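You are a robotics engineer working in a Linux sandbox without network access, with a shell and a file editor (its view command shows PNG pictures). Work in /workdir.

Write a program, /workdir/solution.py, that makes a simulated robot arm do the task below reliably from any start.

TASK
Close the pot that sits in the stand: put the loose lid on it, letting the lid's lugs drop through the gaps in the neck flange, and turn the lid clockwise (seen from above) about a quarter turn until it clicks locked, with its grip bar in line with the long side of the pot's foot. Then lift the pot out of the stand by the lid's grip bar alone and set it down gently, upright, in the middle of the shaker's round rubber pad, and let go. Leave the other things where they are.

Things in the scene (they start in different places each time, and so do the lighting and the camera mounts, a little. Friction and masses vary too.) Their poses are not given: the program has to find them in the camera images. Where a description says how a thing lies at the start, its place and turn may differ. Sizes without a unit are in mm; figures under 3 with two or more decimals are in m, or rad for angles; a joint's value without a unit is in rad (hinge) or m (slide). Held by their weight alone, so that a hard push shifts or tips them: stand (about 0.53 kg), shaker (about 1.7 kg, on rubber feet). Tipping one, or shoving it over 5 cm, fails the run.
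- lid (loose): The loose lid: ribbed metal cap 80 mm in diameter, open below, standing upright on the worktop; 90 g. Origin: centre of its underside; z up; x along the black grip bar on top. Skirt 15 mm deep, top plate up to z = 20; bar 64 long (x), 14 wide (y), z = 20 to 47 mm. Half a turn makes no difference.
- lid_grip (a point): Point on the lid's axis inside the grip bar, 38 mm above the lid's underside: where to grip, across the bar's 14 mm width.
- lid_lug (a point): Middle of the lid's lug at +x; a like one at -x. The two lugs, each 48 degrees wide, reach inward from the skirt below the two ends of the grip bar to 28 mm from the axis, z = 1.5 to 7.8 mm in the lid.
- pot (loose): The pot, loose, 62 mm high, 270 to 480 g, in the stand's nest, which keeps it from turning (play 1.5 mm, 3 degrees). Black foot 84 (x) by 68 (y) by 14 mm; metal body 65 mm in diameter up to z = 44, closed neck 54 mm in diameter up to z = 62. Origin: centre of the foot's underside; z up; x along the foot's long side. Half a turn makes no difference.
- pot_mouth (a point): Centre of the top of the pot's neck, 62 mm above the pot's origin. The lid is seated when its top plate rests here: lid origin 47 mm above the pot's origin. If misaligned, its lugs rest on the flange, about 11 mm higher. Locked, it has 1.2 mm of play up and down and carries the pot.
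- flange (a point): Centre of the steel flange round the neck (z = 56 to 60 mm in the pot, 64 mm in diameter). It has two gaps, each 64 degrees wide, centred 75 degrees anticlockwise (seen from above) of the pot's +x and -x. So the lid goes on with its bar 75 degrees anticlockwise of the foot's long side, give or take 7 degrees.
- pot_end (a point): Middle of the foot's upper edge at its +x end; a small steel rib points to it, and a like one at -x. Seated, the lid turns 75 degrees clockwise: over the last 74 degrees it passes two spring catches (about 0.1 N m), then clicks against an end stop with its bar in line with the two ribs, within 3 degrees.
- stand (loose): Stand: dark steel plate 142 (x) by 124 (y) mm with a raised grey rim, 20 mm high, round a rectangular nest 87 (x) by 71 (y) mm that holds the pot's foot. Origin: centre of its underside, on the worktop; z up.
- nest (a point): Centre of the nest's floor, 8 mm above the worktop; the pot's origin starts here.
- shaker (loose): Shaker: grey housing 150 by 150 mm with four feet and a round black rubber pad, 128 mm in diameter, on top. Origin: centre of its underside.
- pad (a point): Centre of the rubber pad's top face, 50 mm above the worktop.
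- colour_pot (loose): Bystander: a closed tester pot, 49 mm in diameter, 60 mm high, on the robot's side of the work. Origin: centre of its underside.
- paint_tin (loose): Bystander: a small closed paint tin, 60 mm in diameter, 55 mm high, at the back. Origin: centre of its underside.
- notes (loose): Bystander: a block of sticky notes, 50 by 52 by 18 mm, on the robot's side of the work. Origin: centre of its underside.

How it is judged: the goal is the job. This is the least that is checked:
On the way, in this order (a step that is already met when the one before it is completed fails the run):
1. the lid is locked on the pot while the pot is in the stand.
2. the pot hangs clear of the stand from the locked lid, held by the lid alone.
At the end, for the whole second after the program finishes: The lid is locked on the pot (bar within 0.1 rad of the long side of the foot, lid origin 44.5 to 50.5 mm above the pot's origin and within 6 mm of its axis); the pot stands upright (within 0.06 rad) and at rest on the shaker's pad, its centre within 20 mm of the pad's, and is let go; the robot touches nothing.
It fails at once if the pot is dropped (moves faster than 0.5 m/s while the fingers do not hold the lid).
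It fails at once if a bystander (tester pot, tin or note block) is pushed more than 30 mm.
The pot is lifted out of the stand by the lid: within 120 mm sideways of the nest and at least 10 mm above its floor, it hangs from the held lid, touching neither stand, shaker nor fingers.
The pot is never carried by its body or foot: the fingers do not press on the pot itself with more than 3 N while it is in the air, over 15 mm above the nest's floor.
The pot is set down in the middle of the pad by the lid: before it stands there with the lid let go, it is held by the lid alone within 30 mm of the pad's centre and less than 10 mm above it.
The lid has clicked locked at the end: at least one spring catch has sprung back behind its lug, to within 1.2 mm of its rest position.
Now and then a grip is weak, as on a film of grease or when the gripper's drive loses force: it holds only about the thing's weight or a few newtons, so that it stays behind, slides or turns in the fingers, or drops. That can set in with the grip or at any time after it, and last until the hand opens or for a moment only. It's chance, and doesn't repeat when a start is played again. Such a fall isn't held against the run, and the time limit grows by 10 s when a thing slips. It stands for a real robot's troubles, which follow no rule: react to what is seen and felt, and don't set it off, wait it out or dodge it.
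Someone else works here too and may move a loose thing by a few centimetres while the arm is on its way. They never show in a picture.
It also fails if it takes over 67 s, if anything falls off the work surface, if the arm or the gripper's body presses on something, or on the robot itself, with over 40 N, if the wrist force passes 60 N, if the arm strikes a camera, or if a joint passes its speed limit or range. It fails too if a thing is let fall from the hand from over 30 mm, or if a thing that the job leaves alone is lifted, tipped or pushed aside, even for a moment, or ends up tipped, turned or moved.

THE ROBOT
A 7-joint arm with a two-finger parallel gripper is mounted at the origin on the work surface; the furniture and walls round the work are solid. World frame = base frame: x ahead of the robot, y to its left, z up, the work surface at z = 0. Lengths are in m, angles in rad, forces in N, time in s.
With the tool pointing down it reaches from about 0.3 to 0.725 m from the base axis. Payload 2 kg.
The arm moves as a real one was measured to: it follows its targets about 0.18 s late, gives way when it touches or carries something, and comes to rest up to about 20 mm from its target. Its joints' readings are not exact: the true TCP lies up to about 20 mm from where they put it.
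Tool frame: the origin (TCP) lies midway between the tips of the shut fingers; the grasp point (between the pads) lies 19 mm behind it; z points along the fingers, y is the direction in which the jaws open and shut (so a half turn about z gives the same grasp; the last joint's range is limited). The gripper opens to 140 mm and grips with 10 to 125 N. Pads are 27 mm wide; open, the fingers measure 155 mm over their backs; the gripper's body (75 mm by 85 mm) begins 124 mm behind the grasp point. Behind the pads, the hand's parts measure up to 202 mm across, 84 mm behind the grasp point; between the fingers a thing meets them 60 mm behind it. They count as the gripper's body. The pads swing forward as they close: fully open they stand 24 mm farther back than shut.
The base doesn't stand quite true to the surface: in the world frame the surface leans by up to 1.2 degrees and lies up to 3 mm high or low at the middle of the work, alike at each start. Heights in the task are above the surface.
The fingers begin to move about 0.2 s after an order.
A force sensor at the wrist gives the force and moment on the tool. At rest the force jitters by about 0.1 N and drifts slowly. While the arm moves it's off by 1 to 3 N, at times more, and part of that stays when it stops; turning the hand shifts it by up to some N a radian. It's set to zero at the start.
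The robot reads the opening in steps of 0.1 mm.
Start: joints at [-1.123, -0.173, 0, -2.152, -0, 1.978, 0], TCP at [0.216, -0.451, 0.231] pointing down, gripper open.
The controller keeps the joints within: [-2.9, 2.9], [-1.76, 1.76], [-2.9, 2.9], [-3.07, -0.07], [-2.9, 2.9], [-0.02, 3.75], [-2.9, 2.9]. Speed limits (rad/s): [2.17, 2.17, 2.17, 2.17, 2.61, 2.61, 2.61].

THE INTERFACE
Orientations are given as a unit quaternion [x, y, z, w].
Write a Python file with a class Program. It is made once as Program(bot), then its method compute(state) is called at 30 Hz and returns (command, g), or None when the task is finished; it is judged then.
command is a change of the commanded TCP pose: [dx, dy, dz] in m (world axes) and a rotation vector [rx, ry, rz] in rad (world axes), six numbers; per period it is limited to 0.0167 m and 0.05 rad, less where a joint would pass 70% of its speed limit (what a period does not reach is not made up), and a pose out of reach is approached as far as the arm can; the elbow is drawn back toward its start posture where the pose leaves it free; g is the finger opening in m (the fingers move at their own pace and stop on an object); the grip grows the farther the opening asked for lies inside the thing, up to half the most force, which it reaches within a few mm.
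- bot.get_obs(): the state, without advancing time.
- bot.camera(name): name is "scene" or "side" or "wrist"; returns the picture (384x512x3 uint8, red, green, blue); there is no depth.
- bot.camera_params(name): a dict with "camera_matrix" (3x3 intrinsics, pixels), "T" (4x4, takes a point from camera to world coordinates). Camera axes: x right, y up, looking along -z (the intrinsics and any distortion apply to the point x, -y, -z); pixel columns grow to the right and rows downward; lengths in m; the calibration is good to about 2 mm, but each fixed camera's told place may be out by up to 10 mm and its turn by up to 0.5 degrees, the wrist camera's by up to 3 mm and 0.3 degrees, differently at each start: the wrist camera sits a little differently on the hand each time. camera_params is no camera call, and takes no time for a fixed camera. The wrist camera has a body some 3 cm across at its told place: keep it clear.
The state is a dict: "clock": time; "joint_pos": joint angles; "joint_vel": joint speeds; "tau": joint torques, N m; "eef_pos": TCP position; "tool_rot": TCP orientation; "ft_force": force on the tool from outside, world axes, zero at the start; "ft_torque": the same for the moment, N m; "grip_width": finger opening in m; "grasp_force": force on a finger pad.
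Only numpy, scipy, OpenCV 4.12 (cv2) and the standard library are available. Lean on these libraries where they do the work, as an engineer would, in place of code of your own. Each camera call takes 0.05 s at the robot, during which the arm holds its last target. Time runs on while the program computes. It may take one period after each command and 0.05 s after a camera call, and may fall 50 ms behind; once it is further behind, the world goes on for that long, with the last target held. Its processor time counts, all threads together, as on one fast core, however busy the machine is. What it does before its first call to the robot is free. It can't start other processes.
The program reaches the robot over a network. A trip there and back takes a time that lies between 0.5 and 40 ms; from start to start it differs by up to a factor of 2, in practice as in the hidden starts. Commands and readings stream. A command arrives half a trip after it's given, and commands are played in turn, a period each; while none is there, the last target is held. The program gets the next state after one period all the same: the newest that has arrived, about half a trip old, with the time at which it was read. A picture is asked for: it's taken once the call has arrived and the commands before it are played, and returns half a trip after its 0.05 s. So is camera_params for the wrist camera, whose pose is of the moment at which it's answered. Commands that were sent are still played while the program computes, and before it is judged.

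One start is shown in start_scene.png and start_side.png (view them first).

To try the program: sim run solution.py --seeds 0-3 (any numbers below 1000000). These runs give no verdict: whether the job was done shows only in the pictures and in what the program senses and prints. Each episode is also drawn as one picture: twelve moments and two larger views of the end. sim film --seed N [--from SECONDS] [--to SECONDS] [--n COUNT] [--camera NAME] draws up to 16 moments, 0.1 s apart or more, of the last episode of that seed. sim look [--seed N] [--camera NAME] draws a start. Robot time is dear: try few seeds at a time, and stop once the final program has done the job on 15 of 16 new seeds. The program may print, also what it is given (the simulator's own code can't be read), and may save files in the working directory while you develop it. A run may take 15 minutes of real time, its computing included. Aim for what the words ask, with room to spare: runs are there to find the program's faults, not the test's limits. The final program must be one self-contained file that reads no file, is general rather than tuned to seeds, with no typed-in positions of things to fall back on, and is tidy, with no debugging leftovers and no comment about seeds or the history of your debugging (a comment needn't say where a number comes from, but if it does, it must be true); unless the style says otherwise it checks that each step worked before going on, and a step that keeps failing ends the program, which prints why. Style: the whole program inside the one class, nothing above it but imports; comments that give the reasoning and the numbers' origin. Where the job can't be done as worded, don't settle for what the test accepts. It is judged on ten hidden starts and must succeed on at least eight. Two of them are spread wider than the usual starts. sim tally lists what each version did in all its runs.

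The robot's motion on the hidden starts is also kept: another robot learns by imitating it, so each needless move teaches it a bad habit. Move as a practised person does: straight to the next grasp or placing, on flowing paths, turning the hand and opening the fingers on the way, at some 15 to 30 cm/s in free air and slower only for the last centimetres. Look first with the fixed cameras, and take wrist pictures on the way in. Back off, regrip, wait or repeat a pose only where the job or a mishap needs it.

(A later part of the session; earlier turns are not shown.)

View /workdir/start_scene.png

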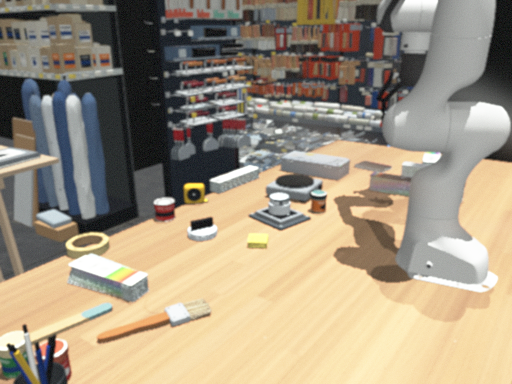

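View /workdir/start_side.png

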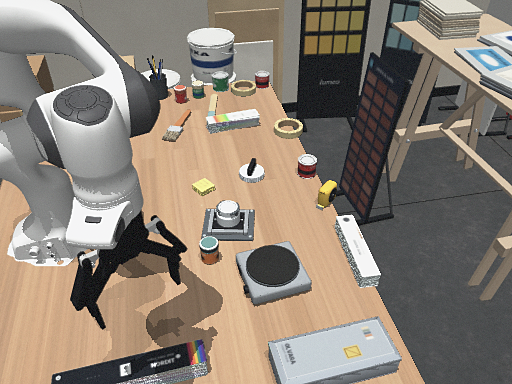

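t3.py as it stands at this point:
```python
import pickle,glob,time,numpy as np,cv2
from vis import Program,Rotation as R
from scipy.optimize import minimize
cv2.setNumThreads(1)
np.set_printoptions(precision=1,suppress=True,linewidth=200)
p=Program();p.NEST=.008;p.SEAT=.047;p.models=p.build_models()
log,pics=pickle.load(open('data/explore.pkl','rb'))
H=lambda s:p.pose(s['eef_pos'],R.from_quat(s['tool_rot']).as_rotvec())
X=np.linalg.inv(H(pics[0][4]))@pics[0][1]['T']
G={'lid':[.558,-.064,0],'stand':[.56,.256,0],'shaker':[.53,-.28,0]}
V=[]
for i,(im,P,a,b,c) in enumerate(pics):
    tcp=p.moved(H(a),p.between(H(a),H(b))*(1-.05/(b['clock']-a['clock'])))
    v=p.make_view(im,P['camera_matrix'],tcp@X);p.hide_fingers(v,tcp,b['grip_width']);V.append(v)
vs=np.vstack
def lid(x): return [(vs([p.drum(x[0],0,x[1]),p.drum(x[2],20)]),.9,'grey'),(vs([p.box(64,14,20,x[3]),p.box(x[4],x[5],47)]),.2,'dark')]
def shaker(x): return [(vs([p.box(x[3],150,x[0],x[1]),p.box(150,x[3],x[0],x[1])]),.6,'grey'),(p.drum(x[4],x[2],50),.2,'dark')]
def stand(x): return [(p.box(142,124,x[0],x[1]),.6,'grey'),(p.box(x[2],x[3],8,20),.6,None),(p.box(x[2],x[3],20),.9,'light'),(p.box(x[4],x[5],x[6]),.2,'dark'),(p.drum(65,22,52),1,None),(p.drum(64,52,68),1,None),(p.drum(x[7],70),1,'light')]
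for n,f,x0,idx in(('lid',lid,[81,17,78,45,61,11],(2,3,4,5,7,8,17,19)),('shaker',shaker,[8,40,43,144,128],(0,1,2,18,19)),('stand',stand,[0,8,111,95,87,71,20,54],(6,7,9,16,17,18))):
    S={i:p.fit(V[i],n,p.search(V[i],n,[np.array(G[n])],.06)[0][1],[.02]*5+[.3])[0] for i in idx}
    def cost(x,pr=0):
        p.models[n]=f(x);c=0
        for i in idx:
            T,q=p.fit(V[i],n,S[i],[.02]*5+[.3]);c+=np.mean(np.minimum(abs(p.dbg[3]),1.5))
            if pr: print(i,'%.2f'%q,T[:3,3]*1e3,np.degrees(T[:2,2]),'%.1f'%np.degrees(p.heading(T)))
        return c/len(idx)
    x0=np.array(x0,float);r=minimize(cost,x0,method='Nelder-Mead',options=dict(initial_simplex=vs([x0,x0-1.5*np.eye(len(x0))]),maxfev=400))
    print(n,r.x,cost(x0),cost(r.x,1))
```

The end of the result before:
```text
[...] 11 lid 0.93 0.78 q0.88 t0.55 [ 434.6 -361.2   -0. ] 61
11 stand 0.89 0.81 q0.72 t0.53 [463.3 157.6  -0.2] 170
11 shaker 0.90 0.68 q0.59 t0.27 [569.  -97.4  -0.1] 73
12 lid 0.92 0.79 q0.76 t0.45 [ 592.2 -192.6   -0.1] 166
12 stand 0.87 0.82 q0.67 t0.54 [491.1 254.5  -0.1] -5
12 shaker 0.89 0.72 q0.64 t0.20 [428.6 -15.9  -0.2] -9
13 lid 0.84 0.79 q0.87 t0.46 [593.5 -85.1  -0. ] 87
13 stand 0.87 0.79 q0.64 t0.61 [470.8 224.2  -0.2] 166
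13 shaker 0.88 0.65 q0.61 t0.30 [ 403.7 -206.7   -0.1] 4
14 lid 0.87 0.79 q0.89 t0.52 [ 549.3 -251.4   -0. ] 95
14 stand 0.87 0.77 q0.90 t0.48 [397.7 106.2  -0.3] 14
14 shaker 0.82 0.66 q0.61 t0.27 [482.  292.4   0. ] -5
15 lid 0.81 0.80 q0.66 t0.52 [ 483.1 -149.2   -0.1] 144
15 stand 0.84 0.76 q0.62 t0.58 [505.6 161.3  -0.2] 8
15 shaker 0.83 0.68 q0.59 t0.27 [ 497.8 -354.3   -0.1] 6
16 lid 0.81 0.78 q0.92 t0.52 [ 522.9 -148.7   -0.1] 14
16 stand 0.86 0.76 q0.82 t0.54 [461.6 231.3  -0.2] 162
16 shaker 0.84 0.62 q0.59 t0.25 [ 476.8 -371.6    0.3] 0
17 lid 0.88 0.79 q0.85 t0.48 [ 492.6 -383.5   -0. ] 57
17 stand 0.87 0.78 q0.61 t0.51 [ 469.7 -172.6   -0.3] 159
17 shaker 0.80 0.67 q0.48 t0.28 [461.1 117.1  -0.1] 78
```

```bash
cd /workdir; sed -i 's/p.drum(x\[0\],0,x\[1\])/p.drum(82.5,x[0]-80,x[1])/; s/,(.stand.,stand.*)):/):/' t3.py; OMP_NUM_THREADS=1 python3 t3.py | head -9
cat > id.py <<'E'
import pickle,numpy as np
from scipy.optimize import least_squares
from scipy.spatial.transform import Rotation as R
log,pics=pickle.load(open('data/explore.pkl','rb'))
t=np.array([l[0]['clock'] for l in log]);tc=np.r_[t[1:]-1/30,t[-1]]
U=np.array([np.r_[l[1],l[2]] for l in log]);Y=np.array([np.r_[l[0]['eef_pos'],np.arctan2(*R.from_quat(l[0]['tool_rot']).as_matrix()[1::-1,0])] for l in log])
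tt=np.arange(0,t[-1],.005)
def sim(x,k):
    w,z,d,F=x;ks=np.ravel(np.c_[tc,tc+.01]);us=np.ravel(np.c_[np.r_[U[0,k],U[:-1,k]],U[:,k]]);u=np.interp(tt-d,ks,us);p=Y[0,k];v=0;o=[]
    for a in u:
        v+=.005*(w*w*(a-p)-2*z*w*v);f=.005*w*w*F;v=max(abs(v)-f,0)*(1 if v>0 else -1);p+=v*.005;o.append(p)
    return np.interp(t,tt,o)-Y[:,k]
for k in range(4):
    r=least_squares(lambda x:(lambda e:e-e.mean())(sim(x,k)),[10,.9,.05,.004],x_scale=[10,1,.05,.004],diff_step=1e-2);print(k,r.x,r.fun.std())
E
python3 id.py
```

```text
2 0.96 [573.9 -76.2  -6.2] [-1.1  1.4] 89.9
3 0.97 [574.5 -77.3   0.6] [-0.8  1. ] 90.0
4 1.00 [574.6 -76.7   2.8] [-1.8 -0.1] 90.3
5 0.97 [574.1 -74.2   4.3] [-1.2  0. ] 89.9
7 0.98 [579.4 -74.3   7.1] [-1.2  0.4] 90.1
8 0.97 [580.2 -73.3   7. ] [-1.8  0.3] 90.1
17 0.98 [578.8 -78.7   6.5] [-1.   0.6] 89.9
19 0.97 [575.8 -73.   -2.7] [-0.8  1.3] 89.6
lid [78.5 14.8 75.8 37.5 59.4  8.4] 0.3113221028857432 0.20680317221820652
0 [3.84546547e+01 5.09021075e+00 1.56989661e-02 4.84460971e-04] 0.004709718051584512
1 [9.35257227e+00 4.61905018e-01 1.36693205e-01 2.14984471e-03] 0.0024156445802608535
2 [1.23526098e+01 5.93059074e-01 1.93061758e-01 1.15754712e-03] 0.0015671437949133032
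3 [3.07945194e+01 2.05107141e+00 1.29154889e-01 8.15698297e-03] 0.009024823004276317
/workdir/id.py:11: RuntimeWarning: overflow encountered in scalar multiply
  v+=.005*(w*w*(a-p)-2*z*w*v);f=.005*w*w*F;v=max(abs(v)-f,0)*(1 if v>0 else -1);p+=v*.005;o.append(p)
/workdir/id.py:11: RuntimeWarning: invalid value encountered in scalar add
  v+=.005*(w*w*(a-p)-2*z*w*v);f=.005*w*w*F;v=max(abs(v)-f,0)*(1 if v>0 else -1);p+=v*.005;o.append(p)
scipy/optimize/_lsq/trf.py:527: RuntimeWarning: overflow encountered in dot
  cost_new = 0.5 * np.dot(f_new, f_new)
```

```bash
cd /workdir; cat > id2.py <<'E'
import pickle,numpy as np,cv2
from scipy.spatial.transform import Rotation as R
np.set_printoptions(precision=2,suppress=True,linewidth=200)
log,pics=pickle.load(open('data/explore.pkl','rb'))
def jac(q,tip):
    T=np.eye(4);J=[]
    for a,d,al,th in zip([0,0,0,.0825,-.0825,0,.088],[.333,0,.316,0,.384,0,0],np.pi/2*np.array([0,-1,1,1,-1,1,1]),q):
        A=np.eye(4);A[:3,:3]=R.from_euler('XZ',[al,th]).as_matrix();A[:3,3]=[a,-np.sin(al)*d,np.cos(al)*d];T=T@A
        J.append(np.r_[np.cross(T[:3,2],tip-T[:3,3]),T[:3,2]])
    return np.array(J).T,T
for st,p,y in log[300:700:5]:
    J,T=jac(st['joint_pos'],st['eef_pos'])
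    e=np.r_[p-st['eef_pos'],(R.from_euler('z',y)*R.from_euler('x',np.pi)*R.from_quat(st['tool_rot']).inv()).as_rotvec()]
    print('%.2f'%st['clock'],np.round(np.linalg.pinv(J)@e*1e3,1),np.round((st['joint_pos']-log[400][0]['joint_pos'])*1e3,1),st['tau'])
print(T[:3,:3].T@(st['eef_pos']-T[:3,3]))
E
python3 id2.py
```

```text
11.17 [  5.2  23.8   5.8  45.1 -20.7 -38.3 -46.1] [-165.2  -93.1  164.4   10.9   -2.6  -72.6   55.6] [  0.87 -37.58   1.56  25.27  -0.13   1.69  -0.42]
11.33 [  3.2  17.5   1.5  36.8 -19.2 -35.4 -26.5] [-154.8  -86.   161.5   21.    -2.7  -76.1   30. ] [  1.   -37.86   1.42  25.29  -0.06   1.7   -0.43]
11.50 [  2.1  13.5  -0.3  31.5 -15.9 -33.4 -15.7] [-141.8  -82.6  150.5   26.4   -2.7  -77.9   16.6] [  1.13 -38.06   1.57  25.32   0.08   1.7   -0.45]
11.67 [  1.7  12.   -0.2  29.5 -12.6 -32.6 -12.7] [-129.3  -81.7  137.4   28.3   -2.7  -78.5   11.4] [  1.25 -38.15   1.61  25.34   0.23   1.7   -0.46]
11.83 [  1.3  11.4   0.2  28.8  -9.5 -32.3 -12.7] [-117.7  -81.7  124.9   28.9   -2.7  -78.7    9.4] [  1.29 -38.28   1.56  25.35   0.38   1.7   -0.45]
12.00 [  0.7  11.    0.6  28.3  -6.6 -32.2 -13.6] [-106.7  -81.7  113.2   29.3   -2.7  -78.7    8.2] [  1.28 -38.4    1.46  25.36   0.51   1.71  -0.46]
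12.17 [  0.1  10.5   0.9  28.   -3.8 -32.1 -14.5] [-96.3 -81.7 102.3  29.6  -2.7 -78.7   7.4] [  1.27 -38.51   1.37  25.37   0.63   1.71  -0.46]
12.33 [ -0.4  10.2   1.2  27.6  -1.3 -32.  -15.4] [-86.6 -81.7  92.   29.9  -2.7 -78.7   6.5] [  1.27 -38.59   1.31  25.37   0.74   1.71  -0.47]
12.63 [ -1.2   9.7   1.7  26.9   2.8 -31.4 -16.8] [-70.9 -81.7  75.4  30.3  -2.7 -78.7   5.2] [  1.22 -38.75   1.24  25.37   0.9    1.7   -0.46]
12.80 [ -1.4  14.    1.5  19.5   2.8 -19.8 -16.6] [-66.9 -81.7  71.4  30.4  -2.7 -78.7   5. ] [  1.29 -38.69   1.08  25.31   0.94   1.73  -0.46]
12.97 [ -1.2  25.    1.2  -0.5   2.   12.2 -15.4] [-60.9 -80.8  64.8  30.4  -2.7 -78.7   4.4] [  1.3  -37.84   1.09  24.35   1.01   1.97  -0.46]
13.13 [ -1.3  32.7   0.9 -25.8   0.7  54.4 -14.2] [-53.1 -71.8  56.7  30.4  -2.7 -78.7   4.1] [  1.25 -37.58   1.05  23.03   0.99   2.84  -0.46]
13.30 [ -1.7  27.7   0.8 -40.5  -0.1  79.6 -13.6] [-45.2 -50.6  48.5  27.2  -2.7 -69.8   4.1] [  1.28 -38.63   1.12  22.58   0.92   3.34  -0.47]
13.47 [ -2.1  12.1   1.4 -30.9   0.4  58.9 -14.1] [-38.1 -25.5  40.6  12.8  -2.7 -34.6   4.1] [  1.31 -40.71   1.26  23.26   0.87   3.33  -0.46]
13.63 [ -2.6  -5.8   2.3 -19.4   2.2  33.4 -15.2] [-31.7  -6.2  33.5   2.   -2.7  -8.2   4. ] [  1.33 -42.04   1.32  23.53   0.89   3.36  -0.47]
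13.80 [ -3.1 -12.1   2.8 -17.4   4.   26.8 -16. ] [-26.   -0.   27.4  -0.   -2.7  -1.5   3.6] [  1.34 -41.48   1.27  23.05   0.99   3.33  -0.46]
13.97 [ -3.6 -12.3   3.1 -17.4   5.7  26.  -16.7] [-20.9  -0.   22.2   0.   -2.7  -0.6   3.2] [  1.29 -41.51   1.14  23.04   1.07   3.3   -0.46]
14.13 [ -4.1 -12.4   3.3 -17.4   7.3  25.8 -17.3] [-15.9  -0.   17.    0.   -2.7  -0.3   2.7] [  1.29 -41.55   1.1   23.05   1.14   3.29  -0.46]
14.30 [ -4.4 -12.5   3.6 -17.4   8.8  25.7 -17.8] [-11.3  -0.   12.1   0.   -2.7  -0.2   2.2] [  1.3  -41.58   1.06  23.06   1.23   3.29  -0.47]
14.47 [ -4.7 -12.6   3.9 -17.4   9.9  25.7 -18.1] [-7.  -0.   7.5  0.  -2.3 -0.2  1.6] [  1.3  -41.61   1.01  23.06   1.25   3.29  -0.46]
14.77 [ -4.7 -12.7   3.9 -17.4  10.1  25.6 -18.2] [0. 0. 0. 0. 0. 0. 0.] [  1.28 -41.67   0.96  23.08   1.24   3.3   -0.46]
14.93 [ -5.  -10.6   3.6 -14.2  10.1  24.5 -18.8] [ 1.8 -0.  -1.8  0.   0.5  0.  -0.3] [  1.29 -41.67   0.89  23.1    1.24   3.3   -0.46]
15.10 [ -5.6  -4.7   3.1  -5.4   9.8  21.6 -20. ] [ 4.3 -0.  -4.8  0.   1.6  0.2 -1.2] [  1.27 -41.6    0.86  23.28   1.25   3.3   -0.46]
15.27 [ -6.1   3.2   2.6   6.3   9.7  17.5 -21.1] [ 7.  -0.  -8.8  0.   2.7  0.6 -3. ] [  1.23 -41.39   0.79  23.72   1.25   3.3   -0.46]
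15.43 [ -5.8   9.8   2.7  16.1   9.6  13.8 -20.9] [  9.   -0.  -13.    0.    3.9   1.2  -5.6] [  1.29 -41.15   0.79  24.3    1.24   3.3   -0.46]
15.60 [ -4.8  12.7   3.2  20.1   9.6  12.  -19.6] [ 10.4  -0.  -16.8   0.4   5.    1.6  -8.4] [  1.37 -40.85   0.83  24.61   1.25   3.28  -0.46]
15.77 [ -3.9  12.8   3.8  18.5   9.5  11.9 -18.3] [ 12.    0.1 -20.2   2.3   6.    1.6 -10.4] [  1.4  -40.58   0.82  24.47   1.25   3.19  -0.46]
15.93 [ -3.7  12.2   3.9  16.8   9.5  11.9 -18. ] [ 14.2   0.8 -22.8   4.    7.    1.6 -11.3] [  1.35 -40.67   0.75  24.49   1.24   3.2   -0.46]
16.10 [ -3.9  11.6   3.8  16.4   9.6  11.9 -18.2] [ 16.6   1.3 -25.2   4.4   7.8   1.6 -11.7] [  1.3  -40.76   0.68  24.55   1.24   3.21  -0.46]
16.40 [ -4.   11.2   3.8  16.    9.7  12.  -18.2] [ 20.4   1.5 -29.1   4.6   9.2   1.6 -12.6] [  1.29 -40.76   0.67  24.55   1.24   3.21  -0.47]
16.57 [ -3.4   6.8   4.2   9.5   9.8  14.1 -17.2] [ 21.2   1.5 -30.    4.6   9.5   1.6 -12.8] [  1.33 -40.77   0.64  24.52   1.25   3.21  -0.46]
16.73 [ -1.8  -5.3   5.3  -8.2   9.8  19.7 -14.3] [ 22.7   1.5 -31.4   4.6  10.1   1.6 -12.9] [  1.42 -40.94   0.72  24.14   1.25   3.19  -0.45]
16.90 [ -0.4 -21.2   6.  -31.6   9.9  27.2 -10.7] [ 25.5   1.5 -32.4   4.6  10.9   1.6 -12.9] [  1.44 -41.37   0.74  23.21   1.25   3.14  -0.38]
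17.07 [ -0.4 -34.5   5.5 -50.7   9.7  33.4  -7.8] [ 29.5   1.5 -32.9   4.2  12.    1.6 -12.9] [  1.34 -42.08   0.64  22.33   1.24   3.15  -0.28]
17.23 [ -1.7 -40.3   4.1 -54.2   9.5  35.3  -6.7] [ 33.8   1.4 -33.1  -0.8  13.    2.4 -12.9] [  1.19 -43.28   0.52  22.52   1.24   3.31  -0.21]
17.40 [ -3.  -38.5   2.9 -46.3   9.6  31.6  -7. ] [ 37.3  -0.7 -34.   -9.1  13.6   6.2 -12.9] [  1.12 -43.39   0.46  22.71   1.24   3.31  -0.18]
17.57 [ -3.3 -34.7   2.6 -40.8   9.7  30.2  -7.4] [ 39.3  -4.5 -35.5 -14.5  14.1   7.5 -12.9] [  1.22 -42.91   0.51  22.56   1.24   3.3   -0.19]
17.73 [ -3.1 -32.4   2.7 -39.    9.7  30.2  -7.7] [ 40.4  -6.8 -37.1 -16.2  14.6   7.5 -12.9] [  1.32 -42.72   0.57  22.44   1.25   3.28  -0.22]
18.02 [ -3.  -31.8   2.9 -38.2   9.7  29.9  -8.2] [ 42.6  -7.4 -39.6 -16.9  15.3   7.7 -12.9] [  1.3  -42.81   0.54  22.48   1.25   3.29  -0.22]
18.19 [ -3.4 -29.6   2.6 -35.    9.7  28.9  -9. ] [ 43.3  -7.4 -40.3 -17.   15.5   7.7 -12.9] [  1.29 -42.8    0.51  22.49   1.24   3.29  -0.23]
18.36 [ -4.3 -23.7   2.1 -26.2   9.7  26.  -10.8] [ 44.1  -7.4 -41.3 -17.   15.7   7.8 -12.9] [  1.26 -42.71   0.48  22.67   1.24   3.29  -0.24]
18.52 [ -5.1 -15.8   1.8 -14.7   9.8  22.  -13.1] [ 44.7  -7.4 -42.9 -17.   15.9   8.2 -12.9] [  1.23 -42.49   0.44  23.1    1.23   3.3   -0.29]
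18.69 [ -5.2  -9.3   2.1  -5.1  10.   18.3 -15.1] [ 44.7  -7.4 -44.8 -17.   16.1   8.9 -12.9] [  1.26 -42.22   0.49  23.64   1.24   3.3   -0.35]
18.86 [ -4.7  -6.4   2.8  -0.8  10.2  16.3 -16.1] [ 44.7  -7.4 -46.9 -17.   16.2   9.5 -12.9] [  1.28 -41.99   0.51  24.08   1.24   3.29  -0.4 ]
19.02 [ -4.1  -6.2   3.5  -0.5  10.3  15.8 -16.3] [ 44.7  -7.4 -48.2 -17.   16.4   9.9 -12.9] [  1.32 -41.91   0.5   24.27   1.24   3.29  -0.41]
19.19 [ -3.9  -6.2   3.7  -0.5  10.2  15.7 -16.4] [ 44.7  -7.4 -48.6 -17.   16.6  10.  -12.9] [  1.34 -41.92   0.47  24.28   1.24   3.29  -0.41]
19.36 [ -3.9  -6.2   3.7  -0.5  10.1  15.7 -16.5] [ 45.2  -7.4 -49.1 -17.   16.8  10.  -12.9] [  1.31 -41.92   0.44  24.28   1.24   3.29  -0.42]
19.66 [ -4.   -6.1   3.6  -0.4  10.2  15.7 -16.7] [ 46.3  -7.4 -50.2 -17.   17.1  10.  -12.9] [  1.3  -41.92   0.43  24.28   1.23   3.29  -0.43]
19.82 [ -3.2  -5.1   4.1   1.   10.   15.2 -15.4] [ 46.6  -7.4 -50.5 -17.   17.2  10.  -12.9] [  1.31 -41.92   0.42  24.28   1.24   3.29  -0.42]
19.99 [ -1.   -2.4   5.1   5.    9.6  13.9 -11.9] [ 47.2  -7.4 -50.8 -17.   17.4  10.1 -12.9] [  1.42 -41.87   0.52  24.36   1.24   3.3   -0.4 ]
20.16 [ 1.1  1.3  5.8 10.2  9.  12.1 -7.3] [ 49.1  -7.4 -50.8 -16.8  17.8  10.1 -12.9] [  1.46 -41.71   0.59  24.5    1.25   3.28  -0.31]
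20.32 [ 1.6  4.4  5.3 13.5  8.6 10.6 -3.7] [ 52.8  -7.4 -50.8 -15.5  18.3  10.1 -12.9] [  1.34 -41.37   0.56  24.47   1.24   3.21  -0.19]
20.49 [ 0.4  5.8  3.8 13.7  8.5 10.  -2.3] [ 57.   -7.4 -50.8 -13.6  18.9  10.1 -12.9] [  1.19 -41.08   0.46  24.44   1.24   3.15  -0.1 ]
20.66 [-1.1  6.   2.4 12.6  8.6 10.  -2.5] [ 59.9  -7.4 -50.8 -12.3  19.3  10.1 -12.9] [  1.12 -40.95   0.38  24.44   1.25   3.14  -0.07]
20.82 [-1.6  6.   2.  12.2  8.6 10.  -2.6] [ 60.7  -7.4 -50.8 -11.9  19.4  10.1 -12.9] [  1.23 -40.96   0.4   24.48   1.24   3.14  -0.07]
20.99 [-1.5  6.   2.1 12.2  8.5 10.  -2.6] [ 60.7  -7.4 -51.  -11.9  19.5  10.1 -12.9] [  1.3  -40.96   0.42  24.48   1.25   3.14  -0.09]
21.29 [-1.4  5.9  2.2 12.1  8.4 10.  -2.9] [ 61.1  -7.4 -51.7 -11.9  19.8  10.1 -12.9] [  1.31 -40.97   0.43  24.48   1.24   3.15  -0.09]
21.46 [-3.1  3.9  1.3  9.1  8.7 11.  -5.6] [ 61.4  -7.4 -52.  -11.9  19.9  10.1 -12.9] [  1.29 -40.97   0.4   24.47   1.24   3.14  -0.09]
21.62 [ -7.5  -1.8  -0.7   0.8   9.6  13.7 -12.9] [ 61.5  -7.4 -52.8 -11.9  20.   10.1 -12.9] [  1.05 -41.05   0.24  24.29   1.24   3.13  -0.16]
21.79 [-12.   -9.2  -2.  -10.   11.2  17.2 -23. ] [ 61.5  -7.4 -56.3 -11.9  20.   10.1 -12.9] [  0.69 -41.26   0.18  23.86   1.22   3.11  -0.33]
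21.96 [-13.9 -15.2  -1.2 -18.9  13.2  20.1 -31. ] [ 61.5  -7.4 -63.1 -11.9  20.   10.1 -13.6] [  0.32 -41.51   0.25  23.33   1.24   3.09  -0.48]
22.12 [-11.8 -17.8   0.7 -22.6  14.5  21.3 -29.6] [ 61.5  -7.4 -70.9 -11.9  20.6  10.1 -19.7] [  0.09 -41.72   0.41  22.93   1.24   3.06  -0.47]
22.29 [ -8.9 -17.9   2.6 -22.7  14.9  21.3 -25.3] [ 61.5  -7.4 -76.2 -11.9  21.3  10.1 -25. ] [  0.05 -41.8    0.46  22.76   1.24   3.06  -0.46]
22.46 [ -8.1 -17.9   3.1 -22.7  14.9  21.3 -24. ] [ 61.1  -7.4 -77.1 -11.9  21.5  10.1 -26.4] [ -0.06 -41.82   0.32  22.76   1.23   3.05  -0.46]
22.62 [ -8.1 -17.9   3.1 -22.7  14.9  21.3 -24. ] [ 61.1  -7.4 -77.1 -11.9  21.5  10.1 -26.4] [ -0.06 -41.82   0.33  22.75   1.23   3.05  -0.46]
22.93 [ -8.  -17.9   3.  -22.7  14.9  21.3 -23.6] [ 61.1  -7.4 -77.1 -11.9  21.5  10.1 -26.4] [ -0.09 -41.81   0.34  22.75   1.23   3.05  -0.46]
23.09 [ -6.2 -17.7   1.3 -22.3  15.7  21.   -7.2] [ 61.1  -7.4 -77.1 -11.9  21.5  10.1 -26.4] [ -0.09 -41.81   0.33  22.77   1.24   3.06  -0.44]
23.26 [  0.2 -16.8  -5.1 -21.   17.1  20.2  49.5] [ 61.1  -7.4 -77.2 -11.9  22.9  10.1 -26.4] [ -0.22 -41.8    0.04  22.77   1.25   3.05   0.03]
23.43 [ 12.5 -15.5 -15.3 -19.1  16.8  19.2 145. ] [ 61.1  -7.4 -79.3 -11.9  28.4  10.1 -15.4] [  0.34 -41.78   0.18  22.81   1.21   3.05   0.54]
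23.59 [ 23.6 -14.  -23.3 -16.8  18.3  18.2 228.1] [ 61.1  -7.4 -81.7 -11.9  31.3  10.1  56. ] [  1.34 -41.75   0.21  22.88   1.23   3.07   0.49]
23.76 [ 31.8 -12.1 -29.2 -14.1  19.9  17.2 290.3] [ 65.9  -7.4 -87.6 -11.9  34.3  10.1 181.5] [  1.72 -41.71   0.32  22.99   1.24   3.07   0.46]
23.93 [ 35.1  -9.9 -32.7 -11.1  22.1  15.9 322.6] [  81.3   -7.4 -101.8  -11.9   38.3   10.1  349.4] [  1.48 -41.65   0.08  23.12   1.24   3.08   0.42]
24.09 [ 34.2  -7.7 -32.9  -8.3  23.3  14.7 321.4] [ 100.2   -7.4 -118.5  -11.9   42.8   10.1  542.2] [  1.29 -41.55  -0.17  23.24   1.26   3.09   0.39]
24.26 [ 30.2  -5.9 -29.4  -6.1  22.9  14.  288.3] [ 118.1   -7.4 -134.8  -11.9   47.2   10.1  738.5] [  1.27 -41.45  -0.31  23.35   1.28   3.09   0.37]
24.43 [ 23.6  -4.8 -22.9  -4.8  20.9  13.7 228.9] [ 132.9   -7.4 -148.5  -11.9   51.    10.1  917.3] [  1.27 -41.35  -0.42  23.43   1.31   3.1    0.35]
24.59 [ 15.5  -4.5 -14.6  -4.4  17.9  14.  154.5] [ 142.9   -7.4 -157.7  -11.9   53.6   10.1 1060.8] [  1.24 -41.29  -0.52  23.5    1.33   3.09   0.35]
24.76 [ 7.7 -4.7 -6.7 -4.7 14.6 14.6 82.7] [ 147.4   -7.4 -161.5  -11.9   54.8   10.1 1157.9] [  1.22 -41.26  -0.58  23.55   1.35   3.1    0.38]
24.93 [ 2.9 -5.  -1.4 -5.1 12.3 15.  36.1] [ 147.6   -7.4 -161.6  -11.9   54.9   10.1 1207.7] [  1.08 -41.25  -0.4   23.57   1.34   3.1    0.4 ]
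25.09 [ 1.4 -5.1  0.3 -5.2 11.6 15.1 20.9] [ 147.6   -7.4 -161.6  -11.9   54.9   10.1 1223.4] [  0.81 -41.26  -0.15  23.56   1.29   3.1    0.44]
25.26 [ 1.  -5.1  0.7 -5.2 11.4 15.1 17.5] [ 147.6   -7.4 -161.6  -11.9   54.9   10.1 1227. ] [  0.59 -41.27   0.14  23.56   1.22   3.1    0.45]
[-0.   -0.    0.35]
```

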